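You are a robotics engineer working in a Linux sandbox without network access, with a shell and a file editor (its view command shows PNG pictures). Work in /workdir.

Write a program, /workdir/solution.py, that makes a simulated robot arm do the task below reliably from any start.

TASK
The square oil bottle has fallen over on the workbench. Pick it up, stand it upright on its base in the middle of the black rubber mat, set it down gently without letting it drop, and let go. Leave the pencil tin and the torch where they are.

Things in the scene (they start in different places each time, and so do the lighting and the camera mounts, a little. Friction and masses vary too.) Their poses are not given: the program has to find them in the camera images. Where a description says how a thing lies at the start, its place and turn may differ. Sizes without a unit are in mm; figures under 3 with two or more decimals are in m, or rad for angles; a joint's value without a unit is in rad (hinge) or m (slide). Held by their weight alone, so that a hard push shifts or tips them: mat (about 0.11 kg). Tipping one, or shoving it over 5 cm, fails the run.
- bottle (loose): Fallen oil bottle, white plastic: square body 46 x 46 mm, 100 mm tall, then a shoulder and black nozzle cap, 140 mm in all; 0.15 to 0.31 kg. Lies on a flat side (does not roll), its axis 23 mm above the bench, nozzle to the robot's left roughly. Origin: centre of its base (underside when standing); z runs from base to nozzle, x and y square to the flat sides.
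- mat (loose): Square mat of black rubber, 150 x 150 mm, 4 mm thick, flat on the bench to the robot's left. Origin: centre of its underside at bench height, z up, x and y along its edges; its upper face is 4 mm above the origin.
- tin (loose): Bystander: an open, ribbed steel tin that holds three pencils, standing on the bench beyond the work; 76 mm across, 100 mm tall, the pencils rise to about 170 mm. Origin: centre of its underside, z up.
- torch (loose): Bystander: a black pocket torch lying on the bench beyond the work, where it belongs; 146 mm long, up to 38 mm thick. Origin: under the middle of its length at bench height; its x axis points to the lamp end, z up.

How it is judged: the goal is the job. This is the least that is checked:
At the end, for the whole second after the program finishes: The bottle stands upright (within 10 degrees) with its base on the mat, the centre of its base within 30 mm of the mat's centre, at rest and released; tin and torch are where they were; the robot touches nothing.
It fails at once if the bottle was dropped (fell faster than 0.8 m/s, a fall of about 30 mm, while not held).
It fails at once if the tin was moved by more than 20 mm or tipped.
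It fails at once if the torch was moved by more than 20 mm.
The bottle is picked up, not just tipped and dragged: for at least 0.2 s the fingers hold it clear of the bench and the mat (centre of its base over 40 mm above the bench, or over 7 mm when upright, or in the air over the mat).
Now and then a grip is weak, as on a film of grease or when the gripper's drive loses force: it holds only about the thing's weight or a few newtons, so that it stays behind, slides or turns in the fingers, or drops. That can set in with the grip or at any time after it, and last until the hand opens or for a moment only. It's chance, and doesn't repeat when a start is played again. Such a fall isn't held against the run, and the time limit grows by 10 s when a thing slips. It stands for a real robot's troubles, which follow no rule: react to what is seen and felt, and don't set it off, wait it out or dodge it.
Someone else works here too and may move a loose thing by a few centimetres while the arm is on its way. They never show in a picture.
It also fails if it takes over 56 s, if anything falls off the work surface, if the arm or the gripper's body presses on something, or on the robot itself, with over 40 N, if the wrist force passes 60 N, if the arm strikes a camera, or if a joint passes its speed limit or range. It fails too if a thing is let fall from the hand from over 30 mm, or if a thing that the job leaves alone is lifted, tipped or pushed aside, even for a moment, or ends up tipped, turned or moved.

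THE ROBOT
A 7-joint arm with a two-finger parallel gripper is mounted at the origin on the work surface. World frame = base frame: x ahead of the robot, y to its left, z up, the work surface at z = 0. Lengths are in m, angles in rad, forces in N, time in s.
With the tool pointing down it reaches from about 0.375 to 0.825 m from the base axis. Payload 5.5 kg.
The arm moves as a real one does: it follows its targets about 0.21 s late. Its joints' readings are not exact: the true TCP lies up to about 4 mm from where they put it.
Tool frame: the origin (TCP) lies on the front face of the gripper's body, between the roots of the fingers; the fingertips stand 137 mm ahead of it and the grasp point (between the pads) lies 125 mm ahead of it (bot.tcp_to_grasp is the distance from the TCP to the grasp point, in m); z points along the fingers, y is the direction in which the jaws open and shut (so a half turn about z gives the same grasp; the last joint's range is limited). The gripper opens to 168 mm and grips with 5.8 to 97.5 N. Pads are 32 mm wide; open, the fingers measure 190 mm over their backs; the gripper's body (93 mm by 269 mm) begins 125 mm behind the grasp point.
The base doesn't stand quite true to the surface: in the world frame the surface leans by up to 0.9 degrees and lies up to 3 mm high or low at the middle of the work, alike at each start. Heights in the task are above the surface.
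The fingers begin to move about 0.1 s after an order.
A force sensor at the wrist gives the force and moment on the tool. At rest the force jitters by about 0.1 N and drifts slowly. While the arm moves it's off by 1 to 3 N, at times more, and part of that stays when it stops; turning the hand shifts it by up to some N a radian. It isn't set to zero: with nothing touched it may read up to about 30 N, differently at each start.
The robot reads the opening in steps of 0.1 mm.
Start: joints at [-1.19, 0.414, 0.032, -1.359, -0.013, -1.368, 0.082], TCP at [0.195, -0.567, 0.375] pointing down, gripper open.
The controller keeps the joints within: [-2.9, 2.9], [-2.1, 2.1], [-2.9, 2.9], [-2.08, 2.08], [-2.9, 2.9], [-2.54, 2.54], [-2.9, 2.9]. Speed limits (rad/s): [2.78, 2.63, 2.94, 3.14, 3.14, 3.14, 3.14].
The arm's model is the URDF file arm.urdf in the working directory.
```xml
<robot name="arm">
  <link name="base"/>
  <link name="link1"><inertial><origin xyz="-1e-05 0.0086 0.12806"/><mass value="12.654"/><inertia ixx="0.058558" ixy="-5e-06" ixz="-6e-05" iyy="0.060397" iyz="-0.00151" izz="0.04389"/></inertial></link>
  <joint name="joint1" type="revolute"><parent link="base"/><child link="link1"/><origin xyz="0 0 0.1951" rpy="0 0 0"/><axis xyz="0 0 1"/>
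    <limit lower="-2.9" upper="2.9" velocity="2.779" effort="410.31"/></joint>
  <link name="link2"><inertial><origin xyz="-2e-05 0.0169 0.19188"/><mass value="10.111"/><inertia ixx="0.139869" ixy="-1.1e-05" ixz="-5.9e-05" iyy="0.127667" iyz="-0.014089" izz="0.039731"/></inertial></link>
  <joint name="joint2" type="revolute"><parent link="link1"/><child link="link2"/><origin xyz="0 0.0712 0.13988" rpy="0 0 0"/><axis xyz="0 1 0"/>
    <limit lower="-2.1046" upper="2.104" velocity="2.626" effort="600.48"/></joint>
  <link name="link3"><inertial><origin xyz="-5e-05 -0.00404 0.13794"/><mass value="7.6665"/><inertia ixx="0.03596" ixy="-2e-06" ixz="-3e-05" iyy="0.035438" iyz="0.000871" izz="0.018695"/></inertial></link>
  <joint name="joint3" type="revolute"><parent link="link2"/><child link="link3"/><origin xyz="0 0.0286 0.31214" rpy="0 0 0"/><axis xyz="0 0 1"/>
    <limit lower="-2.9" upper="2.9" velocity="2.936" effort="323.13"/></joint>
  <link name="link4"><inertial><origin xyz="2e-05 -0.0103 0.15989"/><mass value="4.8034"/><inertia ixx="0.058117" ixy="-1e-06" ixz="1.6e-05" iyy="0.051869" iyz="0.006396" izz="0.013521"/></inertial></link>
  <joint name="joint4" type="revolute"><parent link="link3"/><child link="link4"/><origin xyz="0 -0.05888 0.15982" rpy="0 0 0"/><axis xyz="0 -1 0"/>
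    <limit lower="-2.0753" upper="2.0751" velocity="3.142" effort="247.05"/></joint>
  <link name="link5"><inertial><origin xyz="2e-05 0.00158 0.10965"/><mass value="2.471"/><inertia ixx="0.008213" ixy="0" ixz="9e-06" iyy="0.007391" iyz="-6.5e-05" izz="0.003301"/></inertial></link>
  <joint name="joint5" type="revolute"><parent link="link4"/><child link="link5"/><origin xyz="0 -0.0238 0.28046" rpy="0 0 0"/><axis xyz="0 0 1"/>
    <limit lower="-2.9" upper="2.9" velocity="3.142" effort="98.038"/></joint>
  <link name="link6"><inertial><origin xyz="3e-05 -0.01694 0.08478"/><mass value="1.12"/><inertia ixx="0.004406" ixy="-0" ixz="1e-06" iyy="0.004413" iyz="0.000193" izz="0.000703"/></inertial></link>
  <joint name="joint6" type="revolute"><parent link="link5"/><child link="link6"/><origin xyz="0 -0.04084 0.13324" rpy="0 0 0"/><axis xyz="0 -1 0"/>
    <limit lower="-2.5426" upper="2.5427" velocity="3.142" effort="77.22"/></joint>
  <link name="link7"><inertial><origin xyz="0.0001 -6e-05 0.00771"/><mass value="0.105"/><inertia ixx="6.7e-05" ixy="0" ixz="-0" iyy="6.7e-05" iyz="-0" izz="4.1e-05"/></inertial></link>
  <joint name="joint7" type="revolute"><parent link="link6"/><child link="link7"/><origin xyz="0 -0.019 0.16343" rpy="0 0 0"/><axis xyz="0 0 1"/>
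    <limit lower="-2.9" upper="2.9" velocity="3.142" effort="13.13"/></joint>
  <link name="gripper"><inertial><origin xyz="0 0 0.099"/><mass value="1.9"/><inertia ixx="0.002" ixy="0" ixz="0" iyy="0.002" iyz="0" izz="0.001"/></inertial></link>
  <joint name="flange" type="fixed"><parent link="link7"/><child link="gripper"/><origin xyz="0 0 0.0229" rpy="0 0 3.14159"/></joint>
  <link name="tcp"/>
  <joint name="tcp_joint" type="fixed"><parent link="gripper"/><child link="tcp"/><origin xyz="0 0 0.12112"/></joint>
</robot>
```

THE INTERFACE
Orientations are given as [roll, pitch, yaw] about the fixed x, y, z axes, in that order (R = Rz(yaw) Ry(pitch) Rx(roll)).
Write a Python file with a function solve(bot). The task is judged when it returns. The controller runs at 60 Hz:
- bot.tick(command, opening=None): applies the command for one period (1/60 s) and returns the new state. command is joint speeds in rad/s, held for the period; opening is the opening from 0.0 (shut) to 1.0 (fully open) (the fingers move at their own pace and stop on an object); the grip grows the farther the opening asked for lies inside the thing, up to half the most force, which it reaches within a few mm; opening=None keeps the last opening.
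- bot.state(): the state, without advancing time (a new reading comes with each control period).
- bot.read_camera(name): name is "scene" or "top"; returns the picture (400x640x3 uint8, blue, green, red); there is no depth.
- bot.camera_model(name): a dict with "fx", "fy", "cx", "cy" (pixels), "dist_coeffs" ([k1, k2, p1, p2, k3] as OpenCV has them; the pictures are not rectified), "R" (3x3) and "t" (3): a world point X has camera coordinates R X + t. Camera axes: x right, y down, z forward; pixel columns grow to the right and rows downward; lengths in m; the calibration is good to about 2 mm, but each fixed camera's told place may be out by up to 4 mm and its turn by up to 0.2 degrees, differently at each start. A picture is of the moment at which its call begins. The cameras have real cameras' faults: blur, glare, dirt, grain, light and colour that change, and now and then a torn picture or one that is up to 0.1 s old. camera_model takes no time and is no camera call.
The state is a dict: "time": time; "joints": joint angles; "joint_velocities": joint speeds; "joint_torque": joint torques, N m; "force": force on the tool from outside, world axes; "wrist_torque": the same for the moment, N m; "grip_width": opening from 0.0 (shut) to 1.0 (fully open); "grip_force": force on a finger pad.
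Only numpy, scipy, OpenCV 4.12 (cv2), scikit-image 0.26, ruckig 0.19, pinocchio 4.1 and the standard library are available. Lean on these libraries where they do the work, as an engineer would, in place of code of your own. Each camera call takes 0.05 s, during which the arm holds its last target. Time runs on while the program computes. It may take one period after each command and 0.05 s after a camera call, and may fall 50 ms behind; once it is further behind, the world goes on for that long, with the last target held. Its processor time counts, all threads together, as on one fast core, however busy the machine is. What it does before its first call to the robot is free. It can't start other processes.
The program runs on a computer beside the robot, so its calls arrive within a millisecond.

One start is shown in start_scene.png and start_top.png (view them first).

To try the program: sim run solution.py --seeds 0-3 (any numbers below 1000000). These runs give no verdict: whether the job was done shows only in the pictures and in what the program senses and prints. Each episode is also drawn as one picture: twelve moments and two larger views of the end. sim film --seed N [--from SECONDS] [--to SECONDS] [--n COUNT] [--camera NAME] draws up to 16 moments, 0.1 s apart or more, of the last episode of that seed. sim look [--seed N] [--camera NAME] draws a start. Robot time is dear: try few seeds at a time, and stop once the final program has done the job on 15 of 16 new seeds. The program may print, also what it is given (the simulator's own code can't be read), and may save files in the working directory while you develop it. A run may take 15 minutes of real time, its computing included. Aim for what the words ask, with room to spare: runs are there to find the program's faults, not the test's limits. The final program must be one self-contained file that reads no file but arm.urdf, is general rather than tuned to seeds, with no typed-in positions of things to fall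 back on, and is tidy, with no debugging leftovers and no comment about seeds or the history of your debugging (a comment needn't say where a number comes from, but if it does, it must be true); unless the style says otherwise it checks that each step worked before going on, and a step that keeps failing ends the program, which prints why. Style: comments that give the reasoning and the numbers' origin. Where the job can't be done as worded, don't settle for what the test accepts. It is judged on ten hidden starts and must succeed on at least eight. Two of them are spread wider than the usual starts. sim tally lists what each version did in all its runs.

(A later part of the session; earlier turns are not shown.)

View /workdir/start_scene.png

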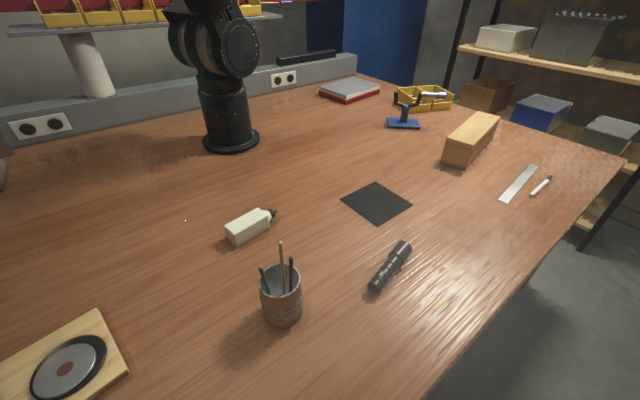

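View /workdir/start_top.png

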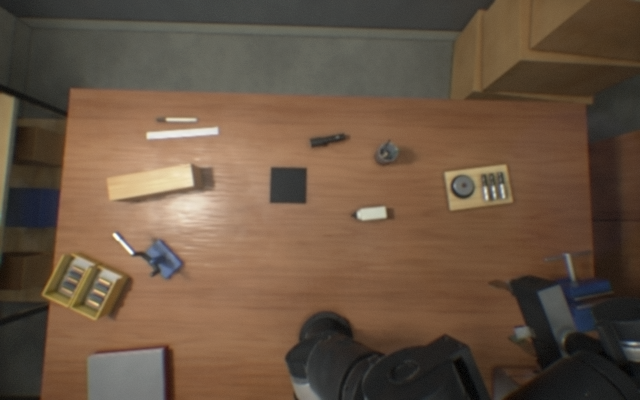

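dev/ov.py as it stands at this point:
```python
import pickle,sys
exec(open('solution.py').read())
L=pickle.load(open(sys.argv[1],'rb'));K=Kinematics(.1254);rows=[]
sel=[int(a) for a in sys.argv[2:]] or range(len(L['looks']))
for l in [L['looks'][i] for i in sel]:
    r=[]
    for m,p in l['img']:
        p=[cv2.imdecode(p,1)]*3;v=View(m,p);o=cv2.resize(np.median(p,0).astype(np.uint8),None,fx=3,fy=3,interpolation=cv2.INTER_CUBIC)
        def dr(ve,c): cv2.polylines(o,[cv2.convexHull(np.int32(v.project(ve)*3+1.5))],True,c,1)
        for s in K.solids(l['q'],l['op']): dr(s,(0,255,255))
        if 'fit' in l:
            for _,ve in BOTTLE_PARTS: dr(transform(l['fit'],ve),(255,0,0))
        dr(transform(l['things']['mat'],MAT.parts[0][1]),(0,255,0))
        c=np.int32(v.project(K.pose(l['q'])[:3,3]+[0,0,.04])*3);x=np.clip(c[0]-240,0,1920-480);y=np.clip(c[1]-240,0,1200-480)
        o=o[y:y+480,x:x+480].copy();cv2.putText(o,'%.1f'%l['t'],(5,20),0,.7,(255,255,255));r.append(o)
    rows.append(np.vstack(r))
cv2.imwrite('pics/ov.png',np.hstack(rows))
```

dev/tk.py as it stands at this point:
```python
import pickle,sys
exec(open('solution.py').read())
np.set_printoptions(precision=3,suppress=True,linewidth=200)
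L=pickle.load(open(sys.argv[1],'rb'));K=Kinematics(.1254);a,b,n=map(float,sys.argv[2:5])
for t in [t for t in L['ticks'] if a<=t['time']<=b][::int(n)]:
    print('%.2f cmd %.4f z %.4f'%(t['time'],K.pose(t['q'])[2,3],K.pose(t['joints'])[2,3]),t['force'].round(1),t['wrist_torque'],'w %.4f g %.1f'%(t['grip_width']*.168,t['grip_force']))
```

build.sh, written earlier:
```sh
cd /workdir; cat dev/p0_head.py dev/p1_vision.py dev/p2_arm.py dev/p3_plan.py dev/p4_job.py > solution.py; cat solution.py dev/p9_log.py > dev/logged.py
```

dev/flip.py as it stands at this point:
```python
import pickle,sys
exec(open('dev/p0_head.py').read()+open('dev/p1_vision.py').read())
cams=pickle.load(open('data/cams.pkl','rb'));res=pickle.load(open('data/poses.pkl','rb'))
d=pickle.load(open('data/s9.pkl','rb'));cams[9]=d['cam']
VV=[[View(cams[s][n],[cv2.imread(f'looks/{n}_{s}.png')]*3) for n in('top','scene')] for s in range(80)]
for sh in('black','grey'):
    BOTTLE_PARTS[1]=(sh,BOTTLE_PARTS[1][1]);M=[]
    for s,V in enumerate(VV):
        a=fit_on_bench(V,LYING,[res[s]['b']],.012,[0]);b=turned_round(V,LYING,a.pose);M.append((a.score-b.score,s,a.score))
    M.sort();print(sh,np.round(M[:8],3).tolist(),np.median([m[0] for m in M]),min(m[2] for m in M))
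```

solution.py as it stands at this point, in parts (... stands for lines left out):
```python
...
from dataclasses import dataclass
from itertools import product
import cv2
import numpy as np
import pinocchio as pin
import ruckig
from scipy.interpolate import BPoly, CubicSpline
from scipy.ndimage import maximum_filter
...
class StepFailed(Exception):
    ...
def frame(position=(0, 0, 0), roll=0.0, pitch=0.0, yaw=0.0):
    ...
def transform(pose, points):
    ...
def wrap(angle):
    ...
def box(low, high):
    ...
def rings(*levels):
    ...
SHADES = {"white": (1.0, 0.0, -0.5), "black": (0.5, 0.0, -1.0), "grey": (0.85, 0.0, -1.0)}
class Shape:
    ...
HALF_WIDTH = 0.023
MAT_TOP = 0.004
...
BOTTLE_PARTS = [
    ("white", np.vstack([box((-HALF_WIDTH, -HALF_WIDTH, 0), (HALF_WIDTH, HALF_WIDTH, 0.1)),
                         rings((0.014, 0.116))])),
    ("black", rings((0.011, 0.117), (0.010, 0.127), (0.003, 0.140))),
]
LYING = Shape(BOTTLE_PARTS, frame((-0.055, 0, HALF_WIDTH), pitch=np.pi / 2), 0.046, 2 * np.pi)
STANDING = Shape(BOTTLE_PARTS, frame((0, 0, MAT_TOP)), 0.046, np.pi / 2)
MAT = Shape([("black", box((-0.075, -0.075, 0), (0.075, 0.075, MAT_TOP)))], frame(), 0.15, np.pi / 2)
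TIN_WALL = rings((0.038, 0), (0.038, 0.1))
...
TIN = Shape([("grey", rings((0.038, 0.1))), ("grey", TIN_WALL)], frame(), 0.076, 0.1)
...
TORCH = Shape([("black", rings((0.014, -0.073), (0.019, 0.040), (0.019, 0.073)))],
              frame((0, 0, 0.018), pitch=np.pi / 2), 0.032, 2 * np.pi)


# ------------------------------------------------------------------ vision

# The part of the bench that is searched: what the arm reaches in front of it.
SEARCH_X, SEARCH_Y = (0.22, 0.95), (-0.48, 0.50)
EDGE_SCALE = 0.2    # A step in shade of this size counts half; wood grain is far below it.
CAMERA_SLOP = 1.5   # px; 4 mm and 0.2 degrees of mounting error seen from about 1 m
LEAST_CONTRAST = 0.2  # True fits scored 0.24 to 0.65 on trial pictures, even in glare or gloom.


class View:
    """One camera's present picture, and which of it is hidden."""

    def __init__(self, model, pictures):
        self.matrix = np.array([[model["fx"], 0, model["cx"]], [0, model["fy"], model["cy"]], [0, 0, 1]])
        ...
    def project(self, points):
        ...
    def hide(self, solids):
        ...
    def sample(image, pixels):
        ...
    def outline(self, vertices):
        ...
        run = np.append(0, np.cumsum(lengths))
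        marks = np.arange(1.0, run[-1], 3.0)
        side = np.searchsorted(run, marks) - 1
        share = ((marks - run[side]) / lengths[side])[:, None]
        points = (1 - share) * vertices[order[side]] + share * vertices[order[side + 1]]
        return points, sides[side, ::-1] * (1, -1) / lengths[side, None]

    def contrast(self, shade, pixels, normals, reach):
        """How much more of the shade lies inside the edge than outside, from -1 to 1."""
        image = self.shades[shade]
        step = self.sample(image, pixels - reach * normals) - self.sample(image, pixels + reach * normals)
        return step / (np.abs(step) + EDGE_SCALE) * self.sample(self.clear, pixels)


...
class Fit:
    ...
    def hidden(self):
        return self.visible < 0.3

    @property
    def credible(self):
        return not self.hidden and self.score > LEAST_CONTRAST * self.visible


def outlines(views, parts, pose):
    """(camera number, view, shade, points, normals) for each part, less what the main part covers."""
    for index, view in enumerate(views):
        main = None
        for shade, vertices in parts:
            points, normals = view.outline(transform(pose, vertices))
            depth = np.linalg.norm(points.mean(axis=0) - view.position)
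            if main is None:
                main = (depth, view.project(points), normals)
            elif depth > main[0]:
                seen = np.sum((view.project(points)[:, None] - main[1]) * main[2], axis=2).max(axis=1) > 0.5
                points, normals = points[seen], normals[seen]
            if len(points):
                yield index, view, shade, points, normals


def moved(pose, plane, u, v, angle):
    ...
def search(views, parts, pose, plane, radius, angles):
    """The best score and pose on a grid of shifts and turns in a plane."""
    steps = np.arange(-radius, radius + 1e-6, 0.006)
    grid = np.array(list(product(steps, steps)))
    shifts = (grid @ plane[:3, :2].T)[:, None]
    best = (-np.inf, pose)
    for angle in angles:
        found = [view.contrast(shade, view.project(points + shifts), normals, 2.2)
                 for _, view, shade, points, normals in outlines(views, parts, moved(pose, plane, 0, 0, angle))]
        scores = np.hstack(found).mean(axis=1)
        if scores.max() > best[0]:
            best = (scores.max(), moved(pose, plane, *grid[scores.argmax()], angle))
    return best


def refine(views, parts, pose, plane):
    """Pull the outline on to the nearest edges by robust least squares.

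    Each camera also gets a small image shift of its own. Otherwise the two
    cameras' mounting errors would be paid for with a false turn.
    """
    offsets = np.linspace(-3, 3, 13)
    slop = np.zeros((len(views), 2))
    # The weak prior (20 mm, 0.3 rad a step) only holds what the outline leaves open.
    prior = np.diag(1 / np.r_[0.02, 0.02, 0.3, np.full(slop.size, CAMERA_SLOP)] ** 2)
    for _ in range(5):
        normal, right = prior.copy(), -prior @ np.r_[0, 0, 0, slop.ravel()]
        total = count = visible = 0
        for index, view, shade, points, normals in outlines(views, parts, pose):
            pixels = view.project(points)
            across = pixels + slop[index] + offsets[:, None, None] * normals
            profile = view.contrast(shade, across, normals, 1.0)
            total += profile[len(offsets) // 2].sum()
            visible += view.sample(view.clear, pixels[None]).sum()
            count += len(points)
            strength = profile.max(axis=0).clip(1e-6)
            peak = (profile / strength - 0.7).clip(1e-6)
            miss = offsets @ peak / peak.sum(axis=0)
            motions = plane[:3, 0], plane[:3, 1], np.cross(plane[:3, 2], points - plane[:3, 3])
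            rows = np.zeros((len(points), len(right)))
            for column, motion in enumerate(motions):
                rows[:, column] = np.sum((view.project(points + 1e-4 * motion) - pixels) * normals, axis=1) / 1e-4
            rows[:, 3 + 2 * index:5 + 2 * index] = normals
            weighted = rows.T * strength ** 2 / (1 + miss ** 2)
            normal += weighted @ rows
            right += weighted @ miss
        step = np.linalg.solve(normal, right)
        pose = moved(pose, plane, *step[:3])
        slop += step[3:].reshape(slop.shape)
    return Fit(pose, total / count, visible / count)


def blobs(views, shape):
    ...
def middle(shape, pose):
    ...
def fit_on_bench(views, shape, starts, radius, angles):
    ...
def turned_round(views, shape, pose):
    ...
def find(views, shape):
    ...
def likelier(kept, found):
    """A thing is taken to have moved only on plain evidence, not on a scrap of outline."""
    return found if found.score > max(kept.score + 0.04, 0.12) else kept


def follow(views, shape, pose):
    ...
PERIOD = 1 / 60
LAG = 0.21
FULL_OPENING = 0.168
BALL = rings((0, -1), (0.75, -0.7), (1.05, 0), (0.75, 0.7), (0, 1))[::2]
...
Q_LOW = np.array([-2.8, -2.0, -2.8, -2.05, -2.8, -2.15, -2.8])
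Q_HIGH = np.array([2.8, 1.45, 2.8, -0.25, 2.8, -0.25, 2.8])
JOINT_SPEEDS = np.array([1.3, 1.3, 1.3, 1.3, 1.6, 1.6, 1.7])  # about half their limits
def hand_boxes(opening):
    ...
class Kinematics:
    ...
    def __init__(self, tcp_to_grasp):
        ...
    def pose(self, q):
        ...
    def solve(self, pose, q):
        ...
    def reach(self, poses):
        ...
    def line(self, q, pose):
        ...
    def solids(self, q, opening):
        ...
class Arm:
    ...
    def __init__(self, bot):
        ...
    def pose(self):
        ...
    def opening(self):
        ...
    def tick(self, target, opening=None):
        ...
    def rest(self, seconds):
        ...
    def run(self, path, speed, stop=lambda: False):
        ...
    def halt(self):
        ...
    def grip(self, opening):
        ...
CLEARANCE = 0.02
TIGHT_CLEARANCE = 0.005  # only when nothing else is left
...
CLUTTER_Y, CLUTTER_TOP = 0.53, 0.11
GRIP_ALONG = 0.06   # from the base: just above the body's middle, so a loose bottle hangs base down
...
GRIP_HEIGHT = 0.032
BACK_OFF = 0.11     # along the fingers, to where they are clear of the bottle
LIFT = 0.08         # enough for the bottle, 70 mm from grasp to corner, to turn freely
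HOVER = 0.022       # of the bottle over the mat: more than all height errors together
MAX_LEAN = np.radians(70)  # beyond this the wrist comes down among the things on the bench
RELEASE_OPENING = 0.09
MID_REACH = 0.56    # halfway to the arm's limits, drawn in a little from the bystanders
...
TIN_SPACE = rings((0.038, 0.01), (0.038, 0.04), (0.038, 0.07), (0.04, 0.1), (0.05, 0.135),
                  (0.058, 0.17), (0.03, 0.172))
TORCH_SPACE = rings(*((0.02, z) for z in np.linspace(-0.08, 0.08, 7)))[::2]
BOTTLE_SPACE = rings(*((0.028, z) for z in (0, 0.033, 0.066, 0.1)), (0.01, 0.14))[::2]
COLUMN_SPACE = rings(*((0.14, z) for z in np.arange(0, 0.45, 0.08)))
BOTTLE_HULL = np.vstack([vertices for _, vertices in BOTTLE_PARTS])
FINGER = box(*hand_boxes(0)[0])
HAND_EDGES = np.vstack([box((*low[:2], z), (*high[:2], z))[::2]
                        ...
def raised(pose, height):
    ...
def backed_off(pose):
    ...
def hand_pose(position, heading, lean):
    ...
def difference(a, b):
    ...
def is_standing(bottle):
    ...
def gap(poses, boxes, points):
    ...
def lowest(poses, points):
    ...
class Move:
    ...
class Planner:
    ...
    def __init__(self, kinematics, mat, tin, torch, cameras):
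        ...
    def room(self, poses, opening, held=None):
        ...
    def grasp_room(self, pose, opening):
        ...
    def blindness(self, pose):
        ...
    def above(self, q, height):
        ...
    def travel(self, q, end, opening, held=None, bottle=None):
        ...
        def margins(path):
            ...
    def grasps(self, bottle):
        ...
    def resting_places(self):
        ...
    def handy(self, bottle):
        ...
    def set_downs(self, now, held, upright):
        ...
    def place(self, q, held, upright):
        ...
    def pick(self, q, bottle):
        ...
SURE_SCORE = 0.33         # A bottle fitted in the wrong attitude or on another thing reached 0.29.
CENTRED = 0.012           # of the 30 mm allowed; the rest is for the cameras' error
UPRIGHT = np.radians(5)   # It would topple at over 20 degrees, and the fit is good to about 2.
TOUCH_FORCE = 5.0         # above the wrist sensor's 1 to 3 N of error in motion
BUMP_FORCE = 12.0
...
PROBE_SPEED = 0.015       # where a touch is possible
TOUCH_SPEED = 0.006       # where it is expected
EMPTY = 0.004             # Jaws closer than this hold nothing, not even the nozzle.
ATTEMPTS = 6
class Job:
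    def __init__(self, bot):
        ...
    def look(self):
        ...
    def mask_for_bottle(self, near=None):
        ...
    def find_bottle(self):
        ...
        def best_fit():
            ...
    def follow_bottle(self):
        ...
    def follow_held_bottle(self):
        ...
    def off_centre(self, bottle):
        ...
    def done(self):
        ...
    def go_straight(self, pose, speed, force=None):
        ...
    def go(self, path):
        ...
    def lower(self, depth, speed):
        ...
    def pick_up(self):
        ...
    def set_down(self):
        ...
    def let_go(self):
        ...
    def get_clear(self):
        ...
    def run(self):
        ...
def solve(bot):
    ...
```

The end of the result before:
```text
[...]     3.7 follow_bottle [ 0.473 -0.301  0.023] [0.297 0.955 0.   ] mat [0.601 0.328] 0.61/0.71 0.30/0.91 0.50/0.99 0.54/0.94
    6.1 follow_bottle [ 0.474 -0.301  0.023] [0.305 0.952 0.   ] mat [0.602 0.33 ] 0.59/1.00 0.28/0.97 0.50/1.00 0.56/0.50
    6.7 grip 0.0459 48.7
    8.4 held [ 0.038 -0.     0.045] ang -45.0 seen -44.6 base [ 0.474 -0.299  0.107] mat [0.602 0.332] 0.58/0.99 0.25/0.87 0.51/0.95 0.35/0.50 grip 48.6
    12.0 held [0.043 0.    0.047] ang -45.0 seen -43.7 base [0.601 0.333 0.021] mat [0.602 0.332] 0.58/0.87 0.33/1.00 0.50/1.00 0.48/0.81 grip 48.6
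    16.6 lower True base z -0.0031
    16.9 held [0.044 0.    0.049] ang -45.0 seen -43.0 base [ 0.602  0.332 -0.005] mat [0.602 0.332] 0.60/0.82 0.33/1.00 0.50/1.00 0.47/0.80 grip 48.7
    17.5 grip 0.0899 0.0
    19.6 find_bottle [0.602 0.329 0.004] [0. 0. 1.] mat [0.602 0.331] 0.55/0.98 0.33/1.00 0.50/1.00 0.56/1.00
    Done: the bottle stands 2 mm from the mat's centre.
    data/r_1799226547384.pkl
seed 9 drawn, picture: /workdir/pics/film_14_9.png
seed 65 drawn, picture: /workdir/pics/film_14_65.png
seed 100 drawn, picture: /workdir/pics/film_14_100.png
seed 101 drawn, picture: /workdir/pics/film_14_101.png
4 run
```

```bash
cd /workdir; python dev/ov.py data/r_1799226582829.pkl 3 4 5 6; cp pics/ov.png pics/ov9.png; python dev/ov.py data/r_1799226582513.pkl 2 3 14 15; python dev/tk.py data/r_1799226582513.pkl 6 15 20; python dev/tk.py data/r_1799226582513.pkl 41.6 49 15;python dev/tk.py data/r_1799226582513.pkl 31.6 34 6
```

View /workdir/pics/ov9.png

View /workdir/pics/ov.png

```text
6.23 cmd 0.0320 z 0.0328 [ 14.2 -16.8  -7.8] [-1.033  0.127 -0.089] w 0.1200 g 0.0
6.57 cmd 0.0320 z 0.0326 [ 13.9 -17.2  -7.8] [-1.031  0.124 -0.094] w 0.0746 g 0.0
6.90 cmd 0.0332 z 0.0324 [ 13.5 -17.8  -4.1] [-0.86   0.061 -0.064] w 0.0459 g 48.7
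7.23 cmd 0.0664 z 0.0400 [ 13.3 -17.6 -11.6] [-1.35   0.336 -0.038] w 0.0459 g 48.7
7.57 cmd 0.1051 z 0.0841 [ 15.4 -17.1  -9.6] [-1.276  0.197 -0.094] w 0.0459 g 48.7
7.90 cmd 0.1120 z 0.1111 [ 14.4 -17.4  -8.9] [-1.188  0.171 -0.095] w 0.0460 g 20.8
8.61 cmd 0.1120 z 0.1125 [ 14.  -16.8 -10.2] [-1.282  0.198 -0.085] w 0.0459 g 48.8
8.94 cmd 0.1079 z 0.1125 [ 14.1 -17.1 -10.2] [-1.277  0.198 -0.092] w 0.0459 g 48.8
9.28 cmd 0.1029 z 0.1086 [ 14.  -17.6 -10.9] [-1.303  0.196 -0.1  ] w 0.0459 g 48.8
9.61 cmd 0.0979 z 0.1015 [ 14.2 -16.6 -10. ] [-1.282  0.193 -0.082] w 0.0459 g 48.7
9.94 cmd 0.0929 z 0.0964 [ 14.  -17.   -9.8] [-1.276  0.197 -0.087] w 0.0459 g 48.8
10.28 cmd 0.0879 z 0.0914 [ 14.  -16.7 -10.1] [-1.272  0.189 -0.086] w 0.0459 g 48.7
10.61 cmd 0.0829 z 0.0864 [ 14.1 -16.7  -9.8] [-1.28   0.201 -0.093] w 0.0459 g 48.8
10.94 cmd 0.0779 z 0.0814 [ 14.2 -17.   -9.7] [-1.282  0.191 -0.092] w 0.0459 g 48.7
11.28 cmd 0.0729 z 0.0764 [ 14.3 -16.7 -10.2] [-1.282  0.192 -0.084] w 0.0459 g 48.7
11.61 cmd 0.0679 z 0.0714 [ 13.9 -17.1  -9.9] [-1.281  0.194 -0.086] w 0.0459 g 48.7
11.94 cmd 0.0629 z 0.0664 [ 14.3 -16.7  -9.9] [-1.287  0.197 -0.093] w 0.0459 g 48.7
12.28 cmd 0.0579 z 0.0614 [ 14. -17. -10.] [-1.275  0.196 -0.092] w 0.0459 g 48.7
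12.61 cmd 0.0529 z 0.0564 [ 14.5 -16.5 -10.4] [-1.278  0.194 -0.09 ] w 0.0459 g 48.7
12.94 cmd 0.0479 z 0.0514 [ 14.  -17.3 -10.1] [-1.281  0.2   -0.094] w 0.0459 g 48.7
13.28 cmd 0.0429 z 0.0464 [ 13.9 -16.7  -9.9] [-1.285  0.196 -0.09 ] w 0.0459 g 48.8
13.61 cmd 0.0379 z 0.0414 [ 14.6 -16.8 -10. ] [-1.277  0.2   -0.09 ] w 0.0459 g 48.7
13.94 cmd 0.0329 z 0.0364 [ 14.5 -17.  -10.2] [-1.285  0.198 -0.09 ] w 0.0459 g 48.8
14.28 cmd 0.0352 z 0.0348 [  7.6 -17.9  19.6] [0.701 0.757 0.498] w 0.0459 g 48.8
14.61 cmd 0.0352 z 0.0347 [ 13.6 -16.5  -7.7] [-1.002  0.17  -0.057] w 0.0533 g 0.0
14.94 cmd 0.0352 z 0.0347 [ 14.1 -16.9  -7.8] [-1.039  0.123 -0.09 ] w 0.0899 g 0.0
41.67 cmd 0.0320 z 0.0324 [ 14.3 -16.9  -7.5] [ 1.107 -0.949  0.157] w 0.1200 g 0.0
41.92 cmd 0.0320 z 0.0324 [ 14.3 -16.9  -7.5] [ 1.105 -0.957  0.148] w 0.0927 g 0.0
42.17 cmd 0.0320 z 0.0324 [ 13.8 -16.8  -6.5] [ 0.827 -0.83   0.119] w 0.0460 g 48.5
42.42 cmd 0.0380 z 0.0324 [ 14.1 -16.7  -6. ] [ 0.814 -0.837  0.112] w 0.0460 g 48.5
42.67 cmd 0.0664 z 0.0418 [ 13.7 -17.3 -11.4] [ 1.549 -1.203  0.131] w 0.0460 g 48.5
42.92 cmd 0.0963 z 0.0734 [ 14.1 -17.4  -9.4] [ 1.468 -1.171  0.155] w 0.0460 g 48.5
43.17 cmd 0.1120 z 0.1018 [ 13.5 -16.2  -9.3] [ 1.416 -1.142  0.153] w 0.0460 g 48.5
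43.42 cmd 0.1120 z 0.1115 [ 14.2 -17.3  -9.9] [ 1.456 -1.167  0.156] w 0.0460 g 48.5
44.10 cmd 0.1135 z 0.1124 [ 14.4 -16.9  -9.8] [ 1.475 -1.178  0.151] w 0.0460 g 48.5
44.35 cmd 0.1435 z 0.1190 [ 14.1 -17.2 -11.2] [ 1.564 -1.228  0.144] w 0.0460 g 48.5
44.60 cmd 0.1561 z 0.1477 [ 13.4 -16.7 -11.2] [ 1.353 -1.071  0.198] w 0.0460 g 48.4
44.85 cmd 0.1568 z 0.1574 [ 12.  -16.3  -9.8] [ 1.618 -1.001  0.245] w 0.0460 g 48.4
45.10 cmd 0.1543 z 0.1597 [ 14.3 -18.   -8.6] [ 1.721 -0.838  0.292] w 0.0460 g 48.4
45.35 cmd 0.1500 z 0.1574 [ 14.7 -15.9  -8.3] [ 1.844 -0.681  0.307] w 0.0460 g 48.4
45.60 cmd 0.1439 z 0.1531 [ 15.  -17.2 -11.2] [ 1.934 -0.501  0.291] w 0.0460 g 48.4
45.85 cmd 0.1349 z 0.1476 [ 16.7 -17.2 -11.1] [ 1.979 -0.34   0.234] w 0.0460 g 48.4
46.10 cmd 0.1158 z 0.1375 [ 11.9 -16.1 -11.9] [ 1.943 -0.167  0.145] w 0.0460 g 48.4
46.35 cmd 0.0815 z 0.1118 [ 15.3 -15.4 -10.4] [ 2.103 -0.054  0.112] w 0.0460 g 48.5
46.60 cmd 0.0788 z 0.0850 [ 14.3 -16.2 -10.8] [ 2.043 -0.003  0.04 ] w 0.0460 g 48.5
46.85 cmd 0.0788 z 0.0808 [ 14.3 -16.4  -9.9] [ 1.949 -0.017  0.051] w 0.0460 g 48.5
47.47 cmd 0.0796 z 0.0789 [ 13.4 -17.3  -9.6] [ 1.862  0.059 -0.02 ] w 0.0460 g 48.5
47.72 cmd 0.0823 z 0.0809 [ 12.5 -19.   -9.7] [ 1.821 -0.007  0.043] w 0.0460 g 48.5
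47.97 cmd 0.0843 z 0.0831 [ 14.6 -16.9  -9.7] [ 1.902 -0.027  0.081] w 0.0460 g 48.5
48.22 cmd 0.0847 z 0.0841 [ 15.1 -16.1 -10.4] [ 1.902 -0.03   0.08 ] w 0.0460 g 48.5
48.47 cmd 0.0845 z 0.0837 [ 14.1 -15.8 -11. ] [ 1.962 -0.002  0.05 ] w 0.0460 g 48.5
48.72 cmd 0.0844 z 0.0827 [ 13.7 -15.1 -10.6] [ 1.966  0.033 -0.002] w 0.0460 g 48.5
48.97 cmd 0.0844 z 0.0848 [ 14.6 -16.5 -10.2] [ 1.816 -0.014  0.046] w 0.0460 g 48.5
31.69 cmd 0.0543 z 0.0548 [ 14.5 -17.2 -10. ] [-1.198  0.435 -0.137] w 0.0459 g 48.7
31.79 cmd 0.0543 z 0.0548 [ 14.4 -16.9 -10.2] [-1.199  0.435 -0.138] w 0.0459 g 48.7
31.89 cmd 0.0537 z 0.0547 [ 14.3 -16.7 -10. ] [-1.199  0.434 -0.142] w 0.0459 g 48.7
31.99 cmd 0.0523 z 0.0547 [ 14.2 -17.4 -10. ] [-1.18   0.431 -0.144] w 0.0459 g 48.7
32.09 cmd 0.0508 z 0.0545 [ 14.2 -16.6 -10.4] [-1.189  0.438 -0.135] w 0.0459 g 48.7
32.19 cmd 0.0493 z 0.0541 [ 14.4 -16.9 -10.4] [-1.191  0.428 -0.144] w 0.0459 g 48.7
32.29 cmd 0.0478 z 0.0531 [ 14.5 -16.9  -9.6] [-1.175  0.422 -0.142] w 0.0459 g 48.7
32.39 cmd 0.0463 z 0.0510 [ 14.1 -17.3  -9.4] [-1.19   0.431 -0.144] w 0.0459 g 48.7
32.49 cmd 0.0448 z 0.0487 [ 14.1 -17.2  -9.7] [-1.201  0.445 -0.137] w 0.0459 g 48.7
32.59 cmd 0.0433 z 0.0467 [ 14.4 -16.7  -9.6] [-1.202  0.446 -0.139] w 0.0459 g 48.7
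32.69 cmd 0.0418 z 0.0452 [ 13.8 -16.7 -10.1] [-1.191  0.436 -0.147] w 0.0459 g 48.7
32.79 cmd 0.0403 z 0.0437 [ 14.2 -16.4 -10.1] [-1.195  0.437 -0.141] w 0.0459 g 48.7
32.89 cmd 0.0388 z 0.0422 [ 14.2 -17.   -9.7] [-1.194  0.434 -0.145] w 0.0459 g 48.7
32.99 cmd 0.0373 z 0.0407 [ 13.9 -17.   -9.6] [-1.193  0.433 -0.137] w 0.0459 g 48.7
33.09 cmd 0.0358 z 0.0392 [ 13.5 -17.  -10. ] [-1.193  0.436 -0.145] w 0.0459 g 48.7
33.19 cmd 0.0347 z 0.0377 [ 14.1 -16.9  -9.4] [-1.201  0.43  -0.141] w 0.0459 g 48.7
33.29 cmd 0.0345 z 0.0363 [ 13.7 -16.6 -10.5] [-1.199  0.44  -0.14 ] w 0.0459 g 48.7
33.39 cmd 0.0361 z 0.0361 [  6.8 -18.2  23.9] [1.458 0.078 0.479] w 0.0459 g 48.8
33.49 cmd 0.0361 z 0.0361 [  6.8 -16.7  21.9] [1.599 0.153 0.572] w 0.0459 g 48.8
33.59 cmd 0.0361 z 0.0361 [  6.8 -16.9  21.9] [1.595 0.16  0.574] w 0.0459 g 48.8
33.69 cmd 0.0361 z 0.0361 [  6.9 -17.2  21.7] [1.589 0.161 0.573] w 0.0459 g 48.8
```

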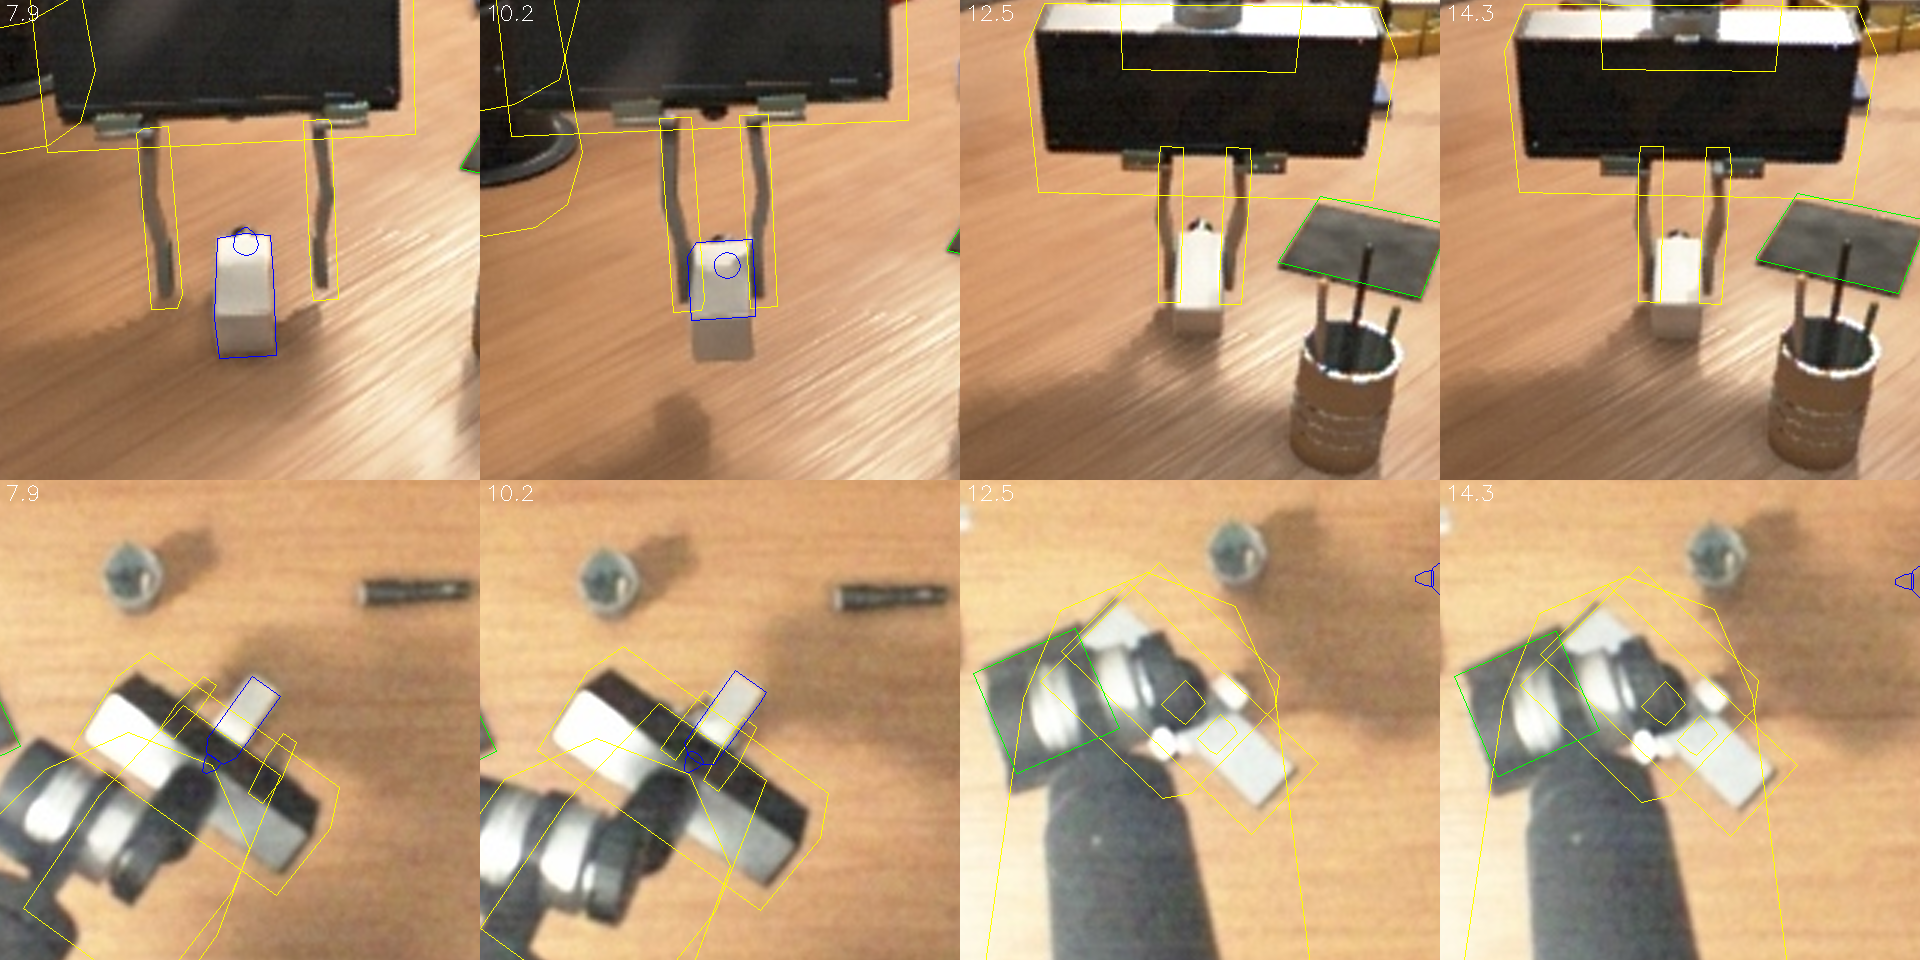

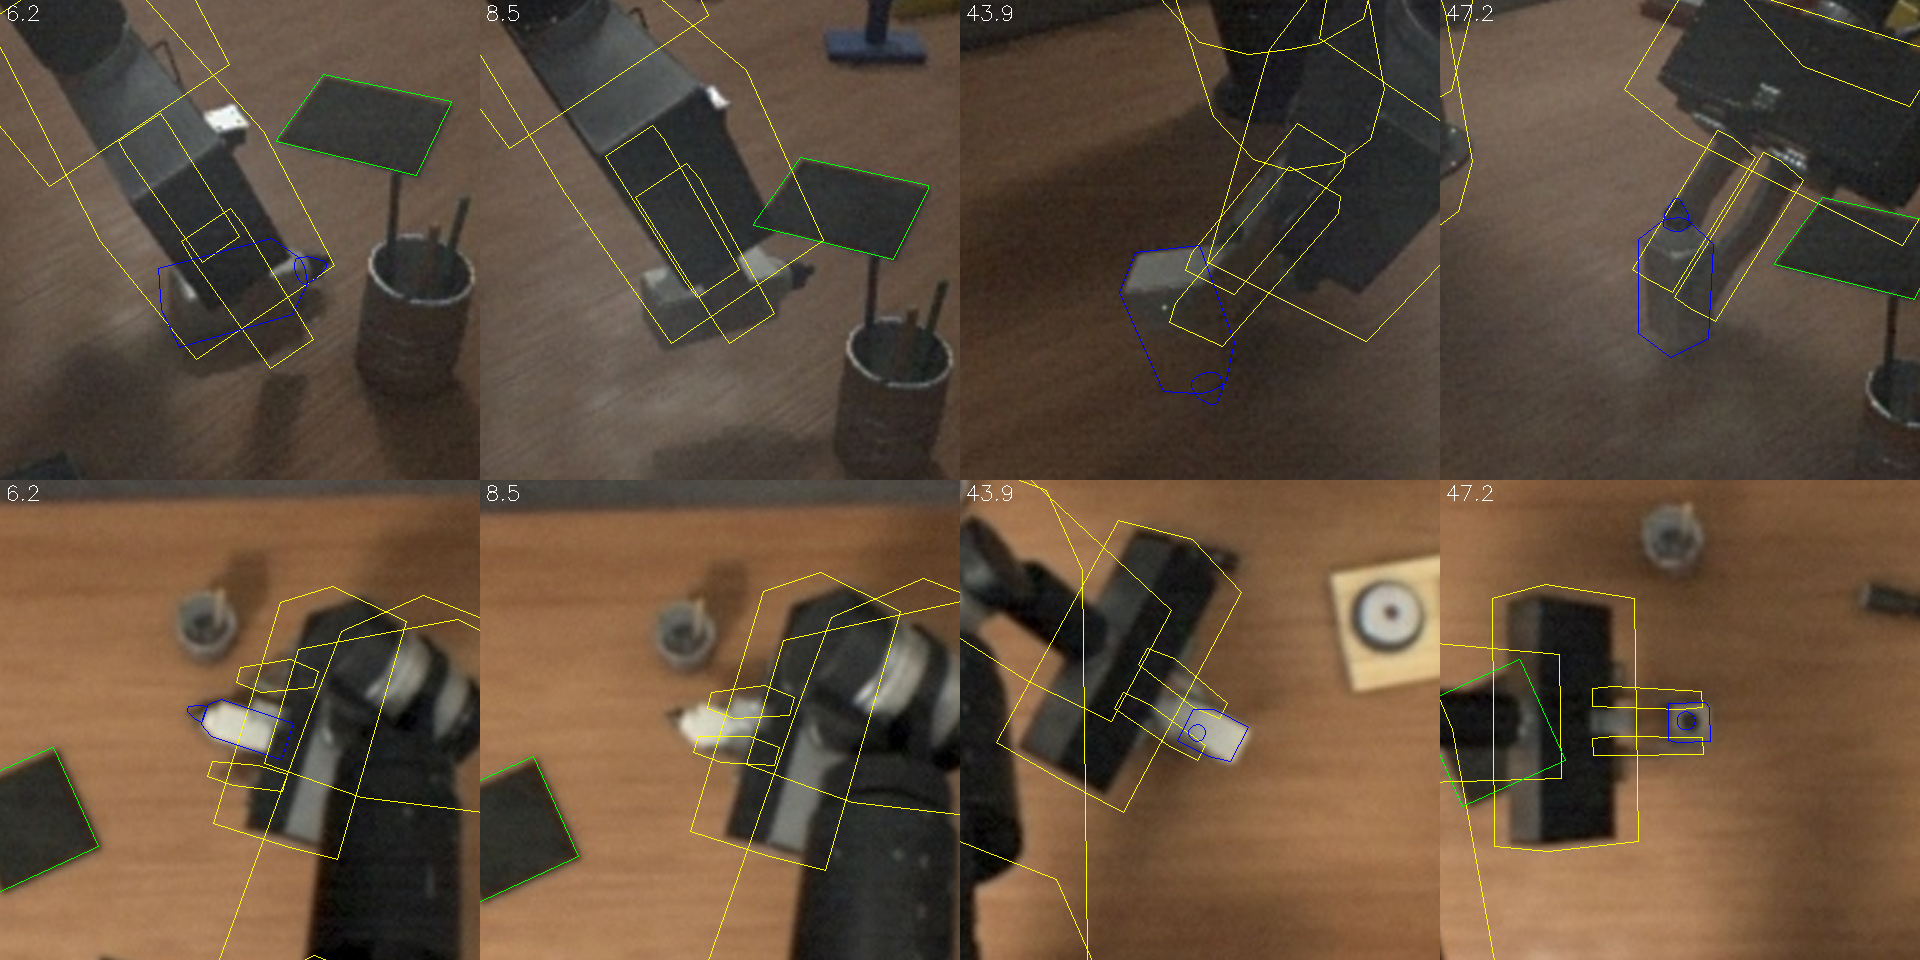

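```bash
cd /workdir; python - <<'E'
s=open('dev/p1_vision.py').read()
s=s.replace('''EDGE_SCALE = 0.2    # A step in shade of this size counts half; wood grain is far below it.
''','''# On trial pictures true edges are mostly steps of over 0.15 in shade, and grain mostly under 0.05.
EDGE_STEP, EDGE_SPREAD = 0.07, 0.1
''')
s=s.replace("LEAST_CONTRAST = 0.2  # True fits scored 0.24 to 0.65 on trial pictures, even in glare or gloom.\n","")
a=s.index("    def contrast(");b=s.index("def outlines(")
s=s[:a]+'''    def step(self, shade, pixels, normals, reach):
        """How much more of the shade lies inside an edge than outside."""
        image = self.shades[shade]
        return self.sample(image, pixels - reach * normals) - self.sample(image, pixels + reach * normals)

    def votes(self, shade, pixels, normals, reach):
        """Up to +1 where there is an edge, down to -1 where there is none, 0 where the view is hidden.

        Missing edges must count against a pose, or one brightly lit face would outvote the whole bottle.
        """
        step = self.step(shade, pixels, normals, reach)
        return np.tanh((step - EDGE_STEP) / EDGE_SPREAD) * self.sample(self.clear, pixels)


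@dataclass
class Fit:
    pose: np.ndarray
    score: float   # the sum of the votes along the outline
    seen: float    # how many of its points were in view
    count: int     # how many there are

    @property
    def hidden(self):
        return self.seen < 0.3 * self.count

    @property
    def credible(self):
        return not self.hidden and self.score > 0.2 * self.seen


'''+s[b:]
s=s.replace("view.contrast(shade, view.project(points + shifts), normals, 2.2)","view.votes(shade, view.project(points + shifts), normals, 2.2)").replace("np.hstack(found).mean(axis=1)","np.hstack(found).sum(axis=1)")
s=s.replace("total = count = visible = 0","score = seen = count = 0")
s=s.replace('''            profile = view.contrast(shade, across, normals, 1.0)
            total += profile[len(offsets) // 2].sum()
            visible += view.sample(view.clear, pixels[None]).sum()
            count += len(points)
''','''            clear = view.sample(view.clear, pixels[None])
            score += view.votes(shade, pixels[None] + slop[index], normals, 1.3).sum()
            seen += clear.sum()
            count += len(points)
            profile = view.step(shade, across, normals, 1.0)
            profile = clear * profile / (np.abs(profile) + 2 * EDGE_SPREAD)  # so that no one bright edge rules
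''')
s=s.replace("return Fit(pose, total / count, visible / count)","return Fit(pose, score, seen, count)")
s=s.replace("found.score > max(kept.score + 0.04, 0.12)","found.credible and found.score > kept.score + 0.08 * found.count")
open('dev/p1_vision.py','w').write(s)
E
sh dev/build.sh
cat > dev/th.py <<'E'
import pickle,sys,glob
exec(open('solution.py').read())
np.set_printoptions(precision=1,suppress=True,linewidth=220)
K=Kinematics(.1254);S=[]
for f in sorted(glob.glob('data/r_*')):
    L=pickle.load(open(f,'rb'));h=None
    for l in L['looks']:
        if l['held'] is None: h=None;continue
        if h is None: h=l['held']
        S.append((f[-7:-4],l,h))
def views(l):
    V=[View(m,[cv2.imdecode(p,1)]*3 if not isinstance(p,tuple) else p) for m,p in l['img']]
    sol=K.solids(l['q'],l['op'])+[transform(l['things']['tin'],TIN_WALL)];near=K.pose(l['q'])[:3,3]
    for v in V: v.hide([s for s in sol if np.linalg.norm(s.mean(0)-v.position)<np.linalg.norm(near-v.position)+.01])
    return V
if __name__=='__main__':
  if len(sys.argv)>1: SHADES['white']=(1,0,-float(sys.argv[1]))
  for n,l,h in S:
    V=views(l);hand=K.pose(l['q']);pl=hand@frame(roll=np.pi/2);tr=hand@h
    _,ro=search(V,BOTTLE_PARTS,tr,pl,.048,np.arange(-9,10)*np.pi/15)
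    k,f=(refine(V,BOTTLE_PARTS,p,pl) for p in(tr,ro))
    def d(a): return '%4.1fmm %5.1fdeg'%(1000*np.linalg.norm(transform(a,(0,0,.06))-transform(tr,(0,0,.06))),np.degrees(difference(a,tr)[1]))
    w=[refine(V,BOTTLE_PARTS,moved(tr,pl,0,0,a),pl) for a in(-.7,-.35,.35,.7)]
    print(n,'%4.1f'%l['t'],'up' if tr[2,2]>.9 else 'ly','kept %5.1f/%3.0f/%3d'%(k.score,k.seen,k.count),d(k.pose),'| found %5.1f/%3.0f'%(f.score,f.seen),d(f.pose),'| wrong',' '.join('%5.1f(%2.0f)'%(x.score,np.degrees(difference(x.pose,tr)[1])) for x in w))
E
export OMP_NUM_THREADS=1; python dev/th.py; echo; python dev/th.py 0.75
```

```text
401 10.3 ly kept  46.3/ 51/ 85  0.4mm   0.6deg | found  46.3/ 51  0.4mm   0.6deg | wrong   8.4(47)  46.3( 1)  45.7( 0)  14.1(17)
401 14.3 up kept  43.0/ 53/ 71  0.5mm   1.1deg | found  43.1/ 53  0.6mm   1.2deg | wrong  -3.1(32)  36.9(11)  45.2( 1)   3.9(23)
401 17.6 up kept  41.6/ 53/ 70  2.1mm   0.4deg | found  41.7/ 52  1.8mm   0.7deg | wrong   6.8(19)  35.9(11)  43.2( 0)  14.9(20)
203  8.7 ly kept  13.7/ 49/103  4.2mm   0.9deg | found  11.6/ 45  5.9mm   2.6deg | wrong  -3.7(49)  15.1( 2)  13.5( 8) -16.1(36)
203 11.9 up kept  33.3/ 51/ 71  6.0mm   2.4deg | found  33.5/ 52  5.9mm   2.2deg | wrong  -0.3(28)  18.3(12)  15.9( 7)   5.8(30)
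203 16.9 up kept  26.9/ 50/ 68  4.7mm   0.9deg | found  14.5/ 58 33.7mm   6.2deg | wrong  -2.7(28)  16.0(15)  21.7( 2)   0.3(32)
262  9.5 ly kept  57.3/ 61/107  2.0mm   1.0deg | found  57.3/ 61  2.0mm   1.0deg | wrong  21.7(23)  57.1( 1)  44.2( 1)  16.5(22)
262 11.2 ly kept  49.7/ 54/ 95  2.4mm   1.0deg | found  49.7/ 54  2.4mm   1.0deg | wrong   7.7(24)  49.3( 1)  52.5( 0)  21.1(20)
262 14.9 ly kept  48.2/ 51/ 93  3.1mm   1.8deg | found  48.2/ 51  3.1mm   1.8deg | wrong  19.9(24)  47.6( 2)  51.6( 1)  14.2(22)
262 24.7 ly kept  51.5/ 53/102  1.3mm   0.7deg | found  51.7/ 53  1.4mm   0.6deg | wrong   5.5(23)  50.4( 0)  48.3( 2)  17.1(20)
262 28.1 up kept  45.1/ 53/ 76  2.6mm   0.3deg | found  44.5/ 54  3.8mm   0.1deg | wrong  22.2(16)  24.8(14)  41.2( 2)  28.4(14)
262 32.7 up kept  44.9/ 52/ 75  1.7mm   0.5deg | found  44.9/ 52  1.7mm   0.5deg | wrong  24.0(16)  27.7(13)  38.7( 2)  28.0(16)
384  8.4 ly kept  19.7/ 51/101  4.4mm   0.4deg | found  19.7/ 51  4.4mm   0.4deg | wrong   0.4(50)  12.6( 4)  17.1( 2)   3.2(13)
384 12.0 up kept  43.3/ 60/ 74  7.2mm   1.4deg | found  43.3/ 60  7.2mm   1.4deg | wrong  23.8(17)  25.8(16)  38.3( 2)  26.1(23)
384 16.9 up kept  40.4/ 57/ 72  8.4mm   2.1deg | found  40.4/ 57  8.4mm   2.1deg | wrong  19.0(19)  23.5(15)  38.0( 2)  26.7(31)
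513  8.5 ly kept  -1.0/ 43/ 89  3.9mm   3.3deg | found   5.8/ 38  8.8mm   8.2deg | wrong  -3.0(39)   1.8( 7)  -8.1(10)  -6.9(36)
513 29.2 ly kept   1.6/ 45/ 88  1.6mm   0.4deg | found   6.4/ 37 11.4mm   9.0deg | wrong  -5.1(35)  -0.7( 9)  -5.5( 7)  -6.0(41)
513 31.6 ly kept  27.1/ 56/ 97  5.5mm   2.3deg | found  27.3/ 56  5.5mm   2.4deg | wrong -12.6(32)  24.8( 2)   8.8( 5)  -2.2(28)
513 34.1 ly kept  28.5/ 55/ 97  5.3mm   2.3deg | found  28.7/ 55  5.4mm   2.3deg | wrong  -6.5(36)  19.8( 4)  17.8( 2)  -0.0(28)
513 43.9 ly kept  21.5/ 43/103  8.3mm   0.6deg | found  21.6/ 42  8.5mm   0.9deg | wrong   1.9(35)  11.9(22)   0.0(12) -12.2(34)
513 47.2 up kept   7.8/ 57/ 76  2.9mm   3.2deg | found   7.7/ 57  2.9mm   3.3deg | wrong -18.6(35)  -2.8( 4)   5.7( 4) -20.2(26)
513 49.4 up kept   9.7/ 53/ 71  1.3mm   2.3deg | found   9.6/ 53  1.2mm   2.4deg | wrong  -6.6(24)  -4.9(22)   0.9( 7) -12.9(18)
513 54.0 up kept  16.8/ 53/ 71  2.2mm   2.0deg | found  16.8/ 53  2.2mm   2.0deg | wrong  -5.3(25)  -6.4(23)  12.1( 3)  -4.2(41)
829 10.2 ly kept   8.3/ 39/ 77  5.2mm   2.6deg | found  22.0/ 26 18.2mm  27.3deg | wrong  21.3(43)  10.3( 8)   8.4( 3)  -5.8(29)
829 12.5 ly kept  -2.6/ 23/ 74  1.3mm   3.9deg | found  10.4/ 11 32.4mm  39.1deg | wrong   0.4(28)  -1.8(20)  -3.2(11)  -5.2(41)
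829 14.3 ly kept   2.0/ 20/ 69  7.7mm  23.7deg | found   9.1/ 10  6.6mm  72.2deg | wrong   4.4(27)   4.7(26)  -5.1(24)  -3.7(36)
829 15.6 ly kept   3.4/ 20/ 68 10.2mm  22.1deg | found   8.9/  9 44.4mm  72.4deg | wrong   2.8(24)   3.0(23)  -8.0(28)  -7.6(33)
829 16.9 ly kept  -2.2/ 22/ 71  3.3mm  19.5deg | found   9.4/ 10 36.1mm  74.7deg | wrong   3.3(27)   3.8(26)  -5.5(26)  -4.9(37)
829 18.4 ly kept  -1.7/ 23/ 72  5.3mm  15.2deg | found   9.6/ 10 35.0mm  73.3deg | wrong   3.9(30)   3.5(28)  -5.6(25)  -4.5(37)
829 19.7 ly kept   6.5/ 20/ 67 10.8mm  22.6deg | found   9.0/  9 36.2mm  71.8deg | wrong   4.3(24)   5.4(23)  -6.0(28)  -5.6(30)
829 20.9 ly kept   1.5/ 21/ 70  6.0mm  23.8deg | found   9.6/ 10 42.5mm  47.4deg | wrong   4.2(27)   4.7(27)  -4.6(26)  -4.2(36)
829 22.5 ly kept  -2.2/ 24/ 72  6.0mm  15.3deg | found   9.9/ 10 42.4mm  48.7deg | wrong   5.4(30)   5.2(29)  -3.4(23)  -3.0(39)
829 37.0 ly kept   9.4/ 49/ 69  2.9mm   4.6deg | found  22.9/ 38 17.2mm  27.8deg | wrong  23.1(30)  13.8(11)  10.5( 8)  -0.4(18)
829 38.9 ly kept   0.9/ 31/ 75  5.1mm  11.8deg | found  18.5/ 22 21.6mm  45.9deg | wrong   8.1(31)   6.8(28)   2.3( 6)  -8.6(27)
829 55.3 ly kept  17.3/ 47/ 66  1.5mm   5.4deg | found  28.9/ 42 18.5mm  26.8deg | wrong  25.8(28)  16.6( 7)  14.1( 0)   7.5(21)

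401 10.3 ly kept  46.1/ 52/ 85  1.3mm   0.2deg | found  46.1/ 52  1.3mm   0.2deg | wrong   7.2(47)  46.5( 1)  44.6( 0)  16.4(12)
401 14.3 up kept  40.0/ 53/ 71  0.9mm   1.7deg | found  40.1/ 53  1.0mm   1.7deg | wrong  -6.1(42)  34.5( 9)  42.6( 1)  -1.2(24)
401 17.6 up kept  33.3/ 53/ 70  2.0mm   0.2deg | found  33.8/ 53  2.0mm   0.2deg | wrong  -5.7(31)  26.7(10)  36.3( 0)  -1.1(22)
203  8.7 ly kept  16.0/ 46/107  6.8mm   3.3deg | found  16.9/ 45  8.1mm   4.8deg | wrong  -6.0(49)  19.5( 0)  16.7( 8)  -9.2(30)
203 11.9 up kept  12.9/ 54/ 72  0.6mm   3.1deg | found   6.4/ 65 38.6mm  37.7deg | wrong -10.0(28)  -4.5(17)   9.8(19)  -2.5(32)
203 16.9 up kept   9.7/ 55/ 71  6.6mm   9.4deg | found   6.6/ 32 50.8mm  45.2deg | wrong -15.0(31)  -4.5(21)  10.3( 4) -11.0(35)
262  9.5 ly kept  56.8/ 61/107  2.1mm   0.9deg | found  56.8/ 61  2.1mm   0.9deg | wrong  20.0(24)  56.6( 1)  54.2( 0)  17.7(21)
262 11.2 ly kept  49.5/ 54/ 95  2.4mm   0.8deg | found  49.5/ 54  2.4mm   0.8deg | wrong   9.6(23)  48.8( 1)  52.5( 0)  23.3(18)
262 14.9 ly kept  47.4/ 51/ 93  2.9mm   1.5deg | found  47.4/ 51  2.9mm   1.5deg | wrong  19.5(24)  46.8( 2)  48.0( 1)  18.7(20)
262 24.7 ly kept  51.3/ 53/102  1.2mm   0.6deg | found  51.4/ 53  1.2mm   0.5deg | wrong   3.3(25)  50.1( 0)  49.5( 1)  15.3(19)
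262 28.1 up kept  41.5/ 54/ 76  1.6mm   0.5deg | found  42.2/ 53  1.1mm   0.2deg | wrong   6.9(19)  21.1(12)  26.4( 4)  26.6(14)
262 32.7 up kept  38.6/ 50/ 73  2.0mm   0.9deg | found  38.6/ 50  2.0mm   0.9deg | wrong   6.1(23)  23.6(11)  32.4( 2)  22.9(17)
384  8.4 ly kept  23.4/ 51/101  4.9mm   0.4deg | found  23.4/ 51  5.0mm   0.4deg | wrong   0.5(49)  23.8( 1)  21.9( 1)   2.5(15)
384 12.0 up kept  36.9/ 60/ 74  6.2mm   2.5deg | found  36.9/ 60  6.2mm   2.5deg | wrong   5.6(24)  19.3(15)  31.2( 4)  17.0(29)
384 16.9 up kept  29.3/ 57/ 72  7.0mm   3.0deg | found  29.3/ 57  7.0mm   3.0deg | wrong   3.8(34)  16.2(13)  22.2( 6)  17.5(40)
513  8.5 ly kept   5.6/ 40/ 88  6.5mm   6.0deg | found   6.6/ 35  9.2mm   8.7deg | wrong  -0.1(40)   3.6( 7)  -5.2(18)  -4.7(32)
513 29.2 ly kept   3.7/ 45/ 88  1.6mm   0.6deg | found   6.6/ 35 11.5mm   9.2deg | wrong  -3.1(35)   1.3( 9)  -7.3(11)  -5.0(41)
513 31.6 ly kept  23.7/ 57/ 97  5.2mm   2.2deg | found  23.9/ 56  5.4mm   2.4deg | wrong  -8.9(31)  21.6( 3)   8.5( 7)  -3.1(29)
513 34.1 ly kept  25.3/ 57/ 97  4.0mm   0.9deg | found  26.7/ 56  4.9mm   1.9deg | wrong  -0.2(45)   2.2(11)  19.1( 4)   0.2(27)
513 43.9 ly kept  22.1/ 42/103  9.4mm   1.5deg | found  22.6/ 40 11.6mm   4.3deg | wrong   3.1(36)  11.2(22)   3.6( 9) -11.7(32)
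513 47.2 up kept  11.5/ 57/ 76  3.1mm   3.0deg | found  11.6/ 57  3.1mm   2.9deg | wrong -15.7(36)  -1.8( 4)   8.4( 4) -18.7(23)
513 49.4 up kept  10.0/ 53/ 72  1.1mm   2.7deg | found  10.0/ 53  1.1mm   2.7deg | wrong -10.1(26)  -9.7(22)  -0.6(12)  -3.8(25)
513 54.0 up kept  14.8/ 53/ 71  1.6mm   2.4deg | found  14.8/ 53  1.6mm   2.4deg | wrong -10.0(26) -10.8(23)   1.7( 6)  -3.8(43)
829 10.2 ly kept  13.0/ 34/ 72 10.8mm   7.1deg | found  20.8/ 26 18.5mm  27.0deg | wrong  20.1(44)  14.0( 8)  11.3( 2)   3.5(30)
829 12.5 ly kept  -2.0/ 23/ 74  1.1mm   3.8deg | found   5.5/ 18 59.8mm  89.1deg | wrong  -1.3(28)  -1.1( 7)  -3.2( 9)  -3.7(42)
829 14.3 ly kept  -1.5/ 21/ 70  5.6mm  20.6deg | found   9.1/ 10 42.2mm  46.6deg | wrong   3.0(26)   4.2(25)  -6.7(26)  -5.8(34)
829 15.6 ly kept   3.8/ 20/ 68  9.8mm  21.6deg | found   9.1/  9 15.8mm  71.5deg | wrong   3.2(23)   3.6(22)  -8.1(24)  -8.0(33)
829 16.9 ly kept  -2.0/ 22/ 72  3.1mm  16.8deg | found   9.6/ 10 42.2mm  46.3deg | wrong   1.9(26)   2.8(25)  -7.8(23)  -7.0(33)
829 18.4 ly kept  -1.4/ 23/ 72  4.3mm  16.3deg | found   9.7/ 11 34.7mm  73.5deg | wrong   2.0(28)   2.1(26)  -7.5(25)  -6.0(37)
829 19.7 ly kept   6.6/ 21/ 68 10.5mm  22.0deg | found   4.1/ 17 58.1mm 101.1deg | wrong   5.5(23)   6.1(23)  -7.2(25)  -5.5(31)
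829 20.9 ly kept   0.6/ 21/ 70  4.0mm  21.1deg | found   9.3/ 10 42.5mm  47.2deg | wrong   3.0(26)   3.6(26)  -6.7(23)  -6.1(31)
829 22.5 ly kept  -1.6/ 24/ 72  5.5mm  15.4deg | found   9.7/ 10 42.4mm  48.5deg | wrong   3.4(29)   3.9(28)  -5.2(25)  -4.4(39)
829 37.0 ly kept   9.3/ 47/ 67  2.5mm   0.4deg | found  23.7/ 39 19.1mm  26.5deg | wrong  23.2(31)  16.1(10)  11.7( 7)  -2.1(17)
829 38.9 ly kept   1.2/ 31/ 75  5.6mm  11.5deg | found  17.8/ 22 21.6mm  45.6deg | wrong   6.4(30)   4.5(27)   1.7( 4)  -5.9(25)
829 55.3 ly kept  20.3/ 47/ 65  3.4mm   8.8deg | found  30.7/ 42 17.4mm  28.6deg | wrong  30.5(27)  20.0( 9)  13.5( 2)   6.5(19)
```

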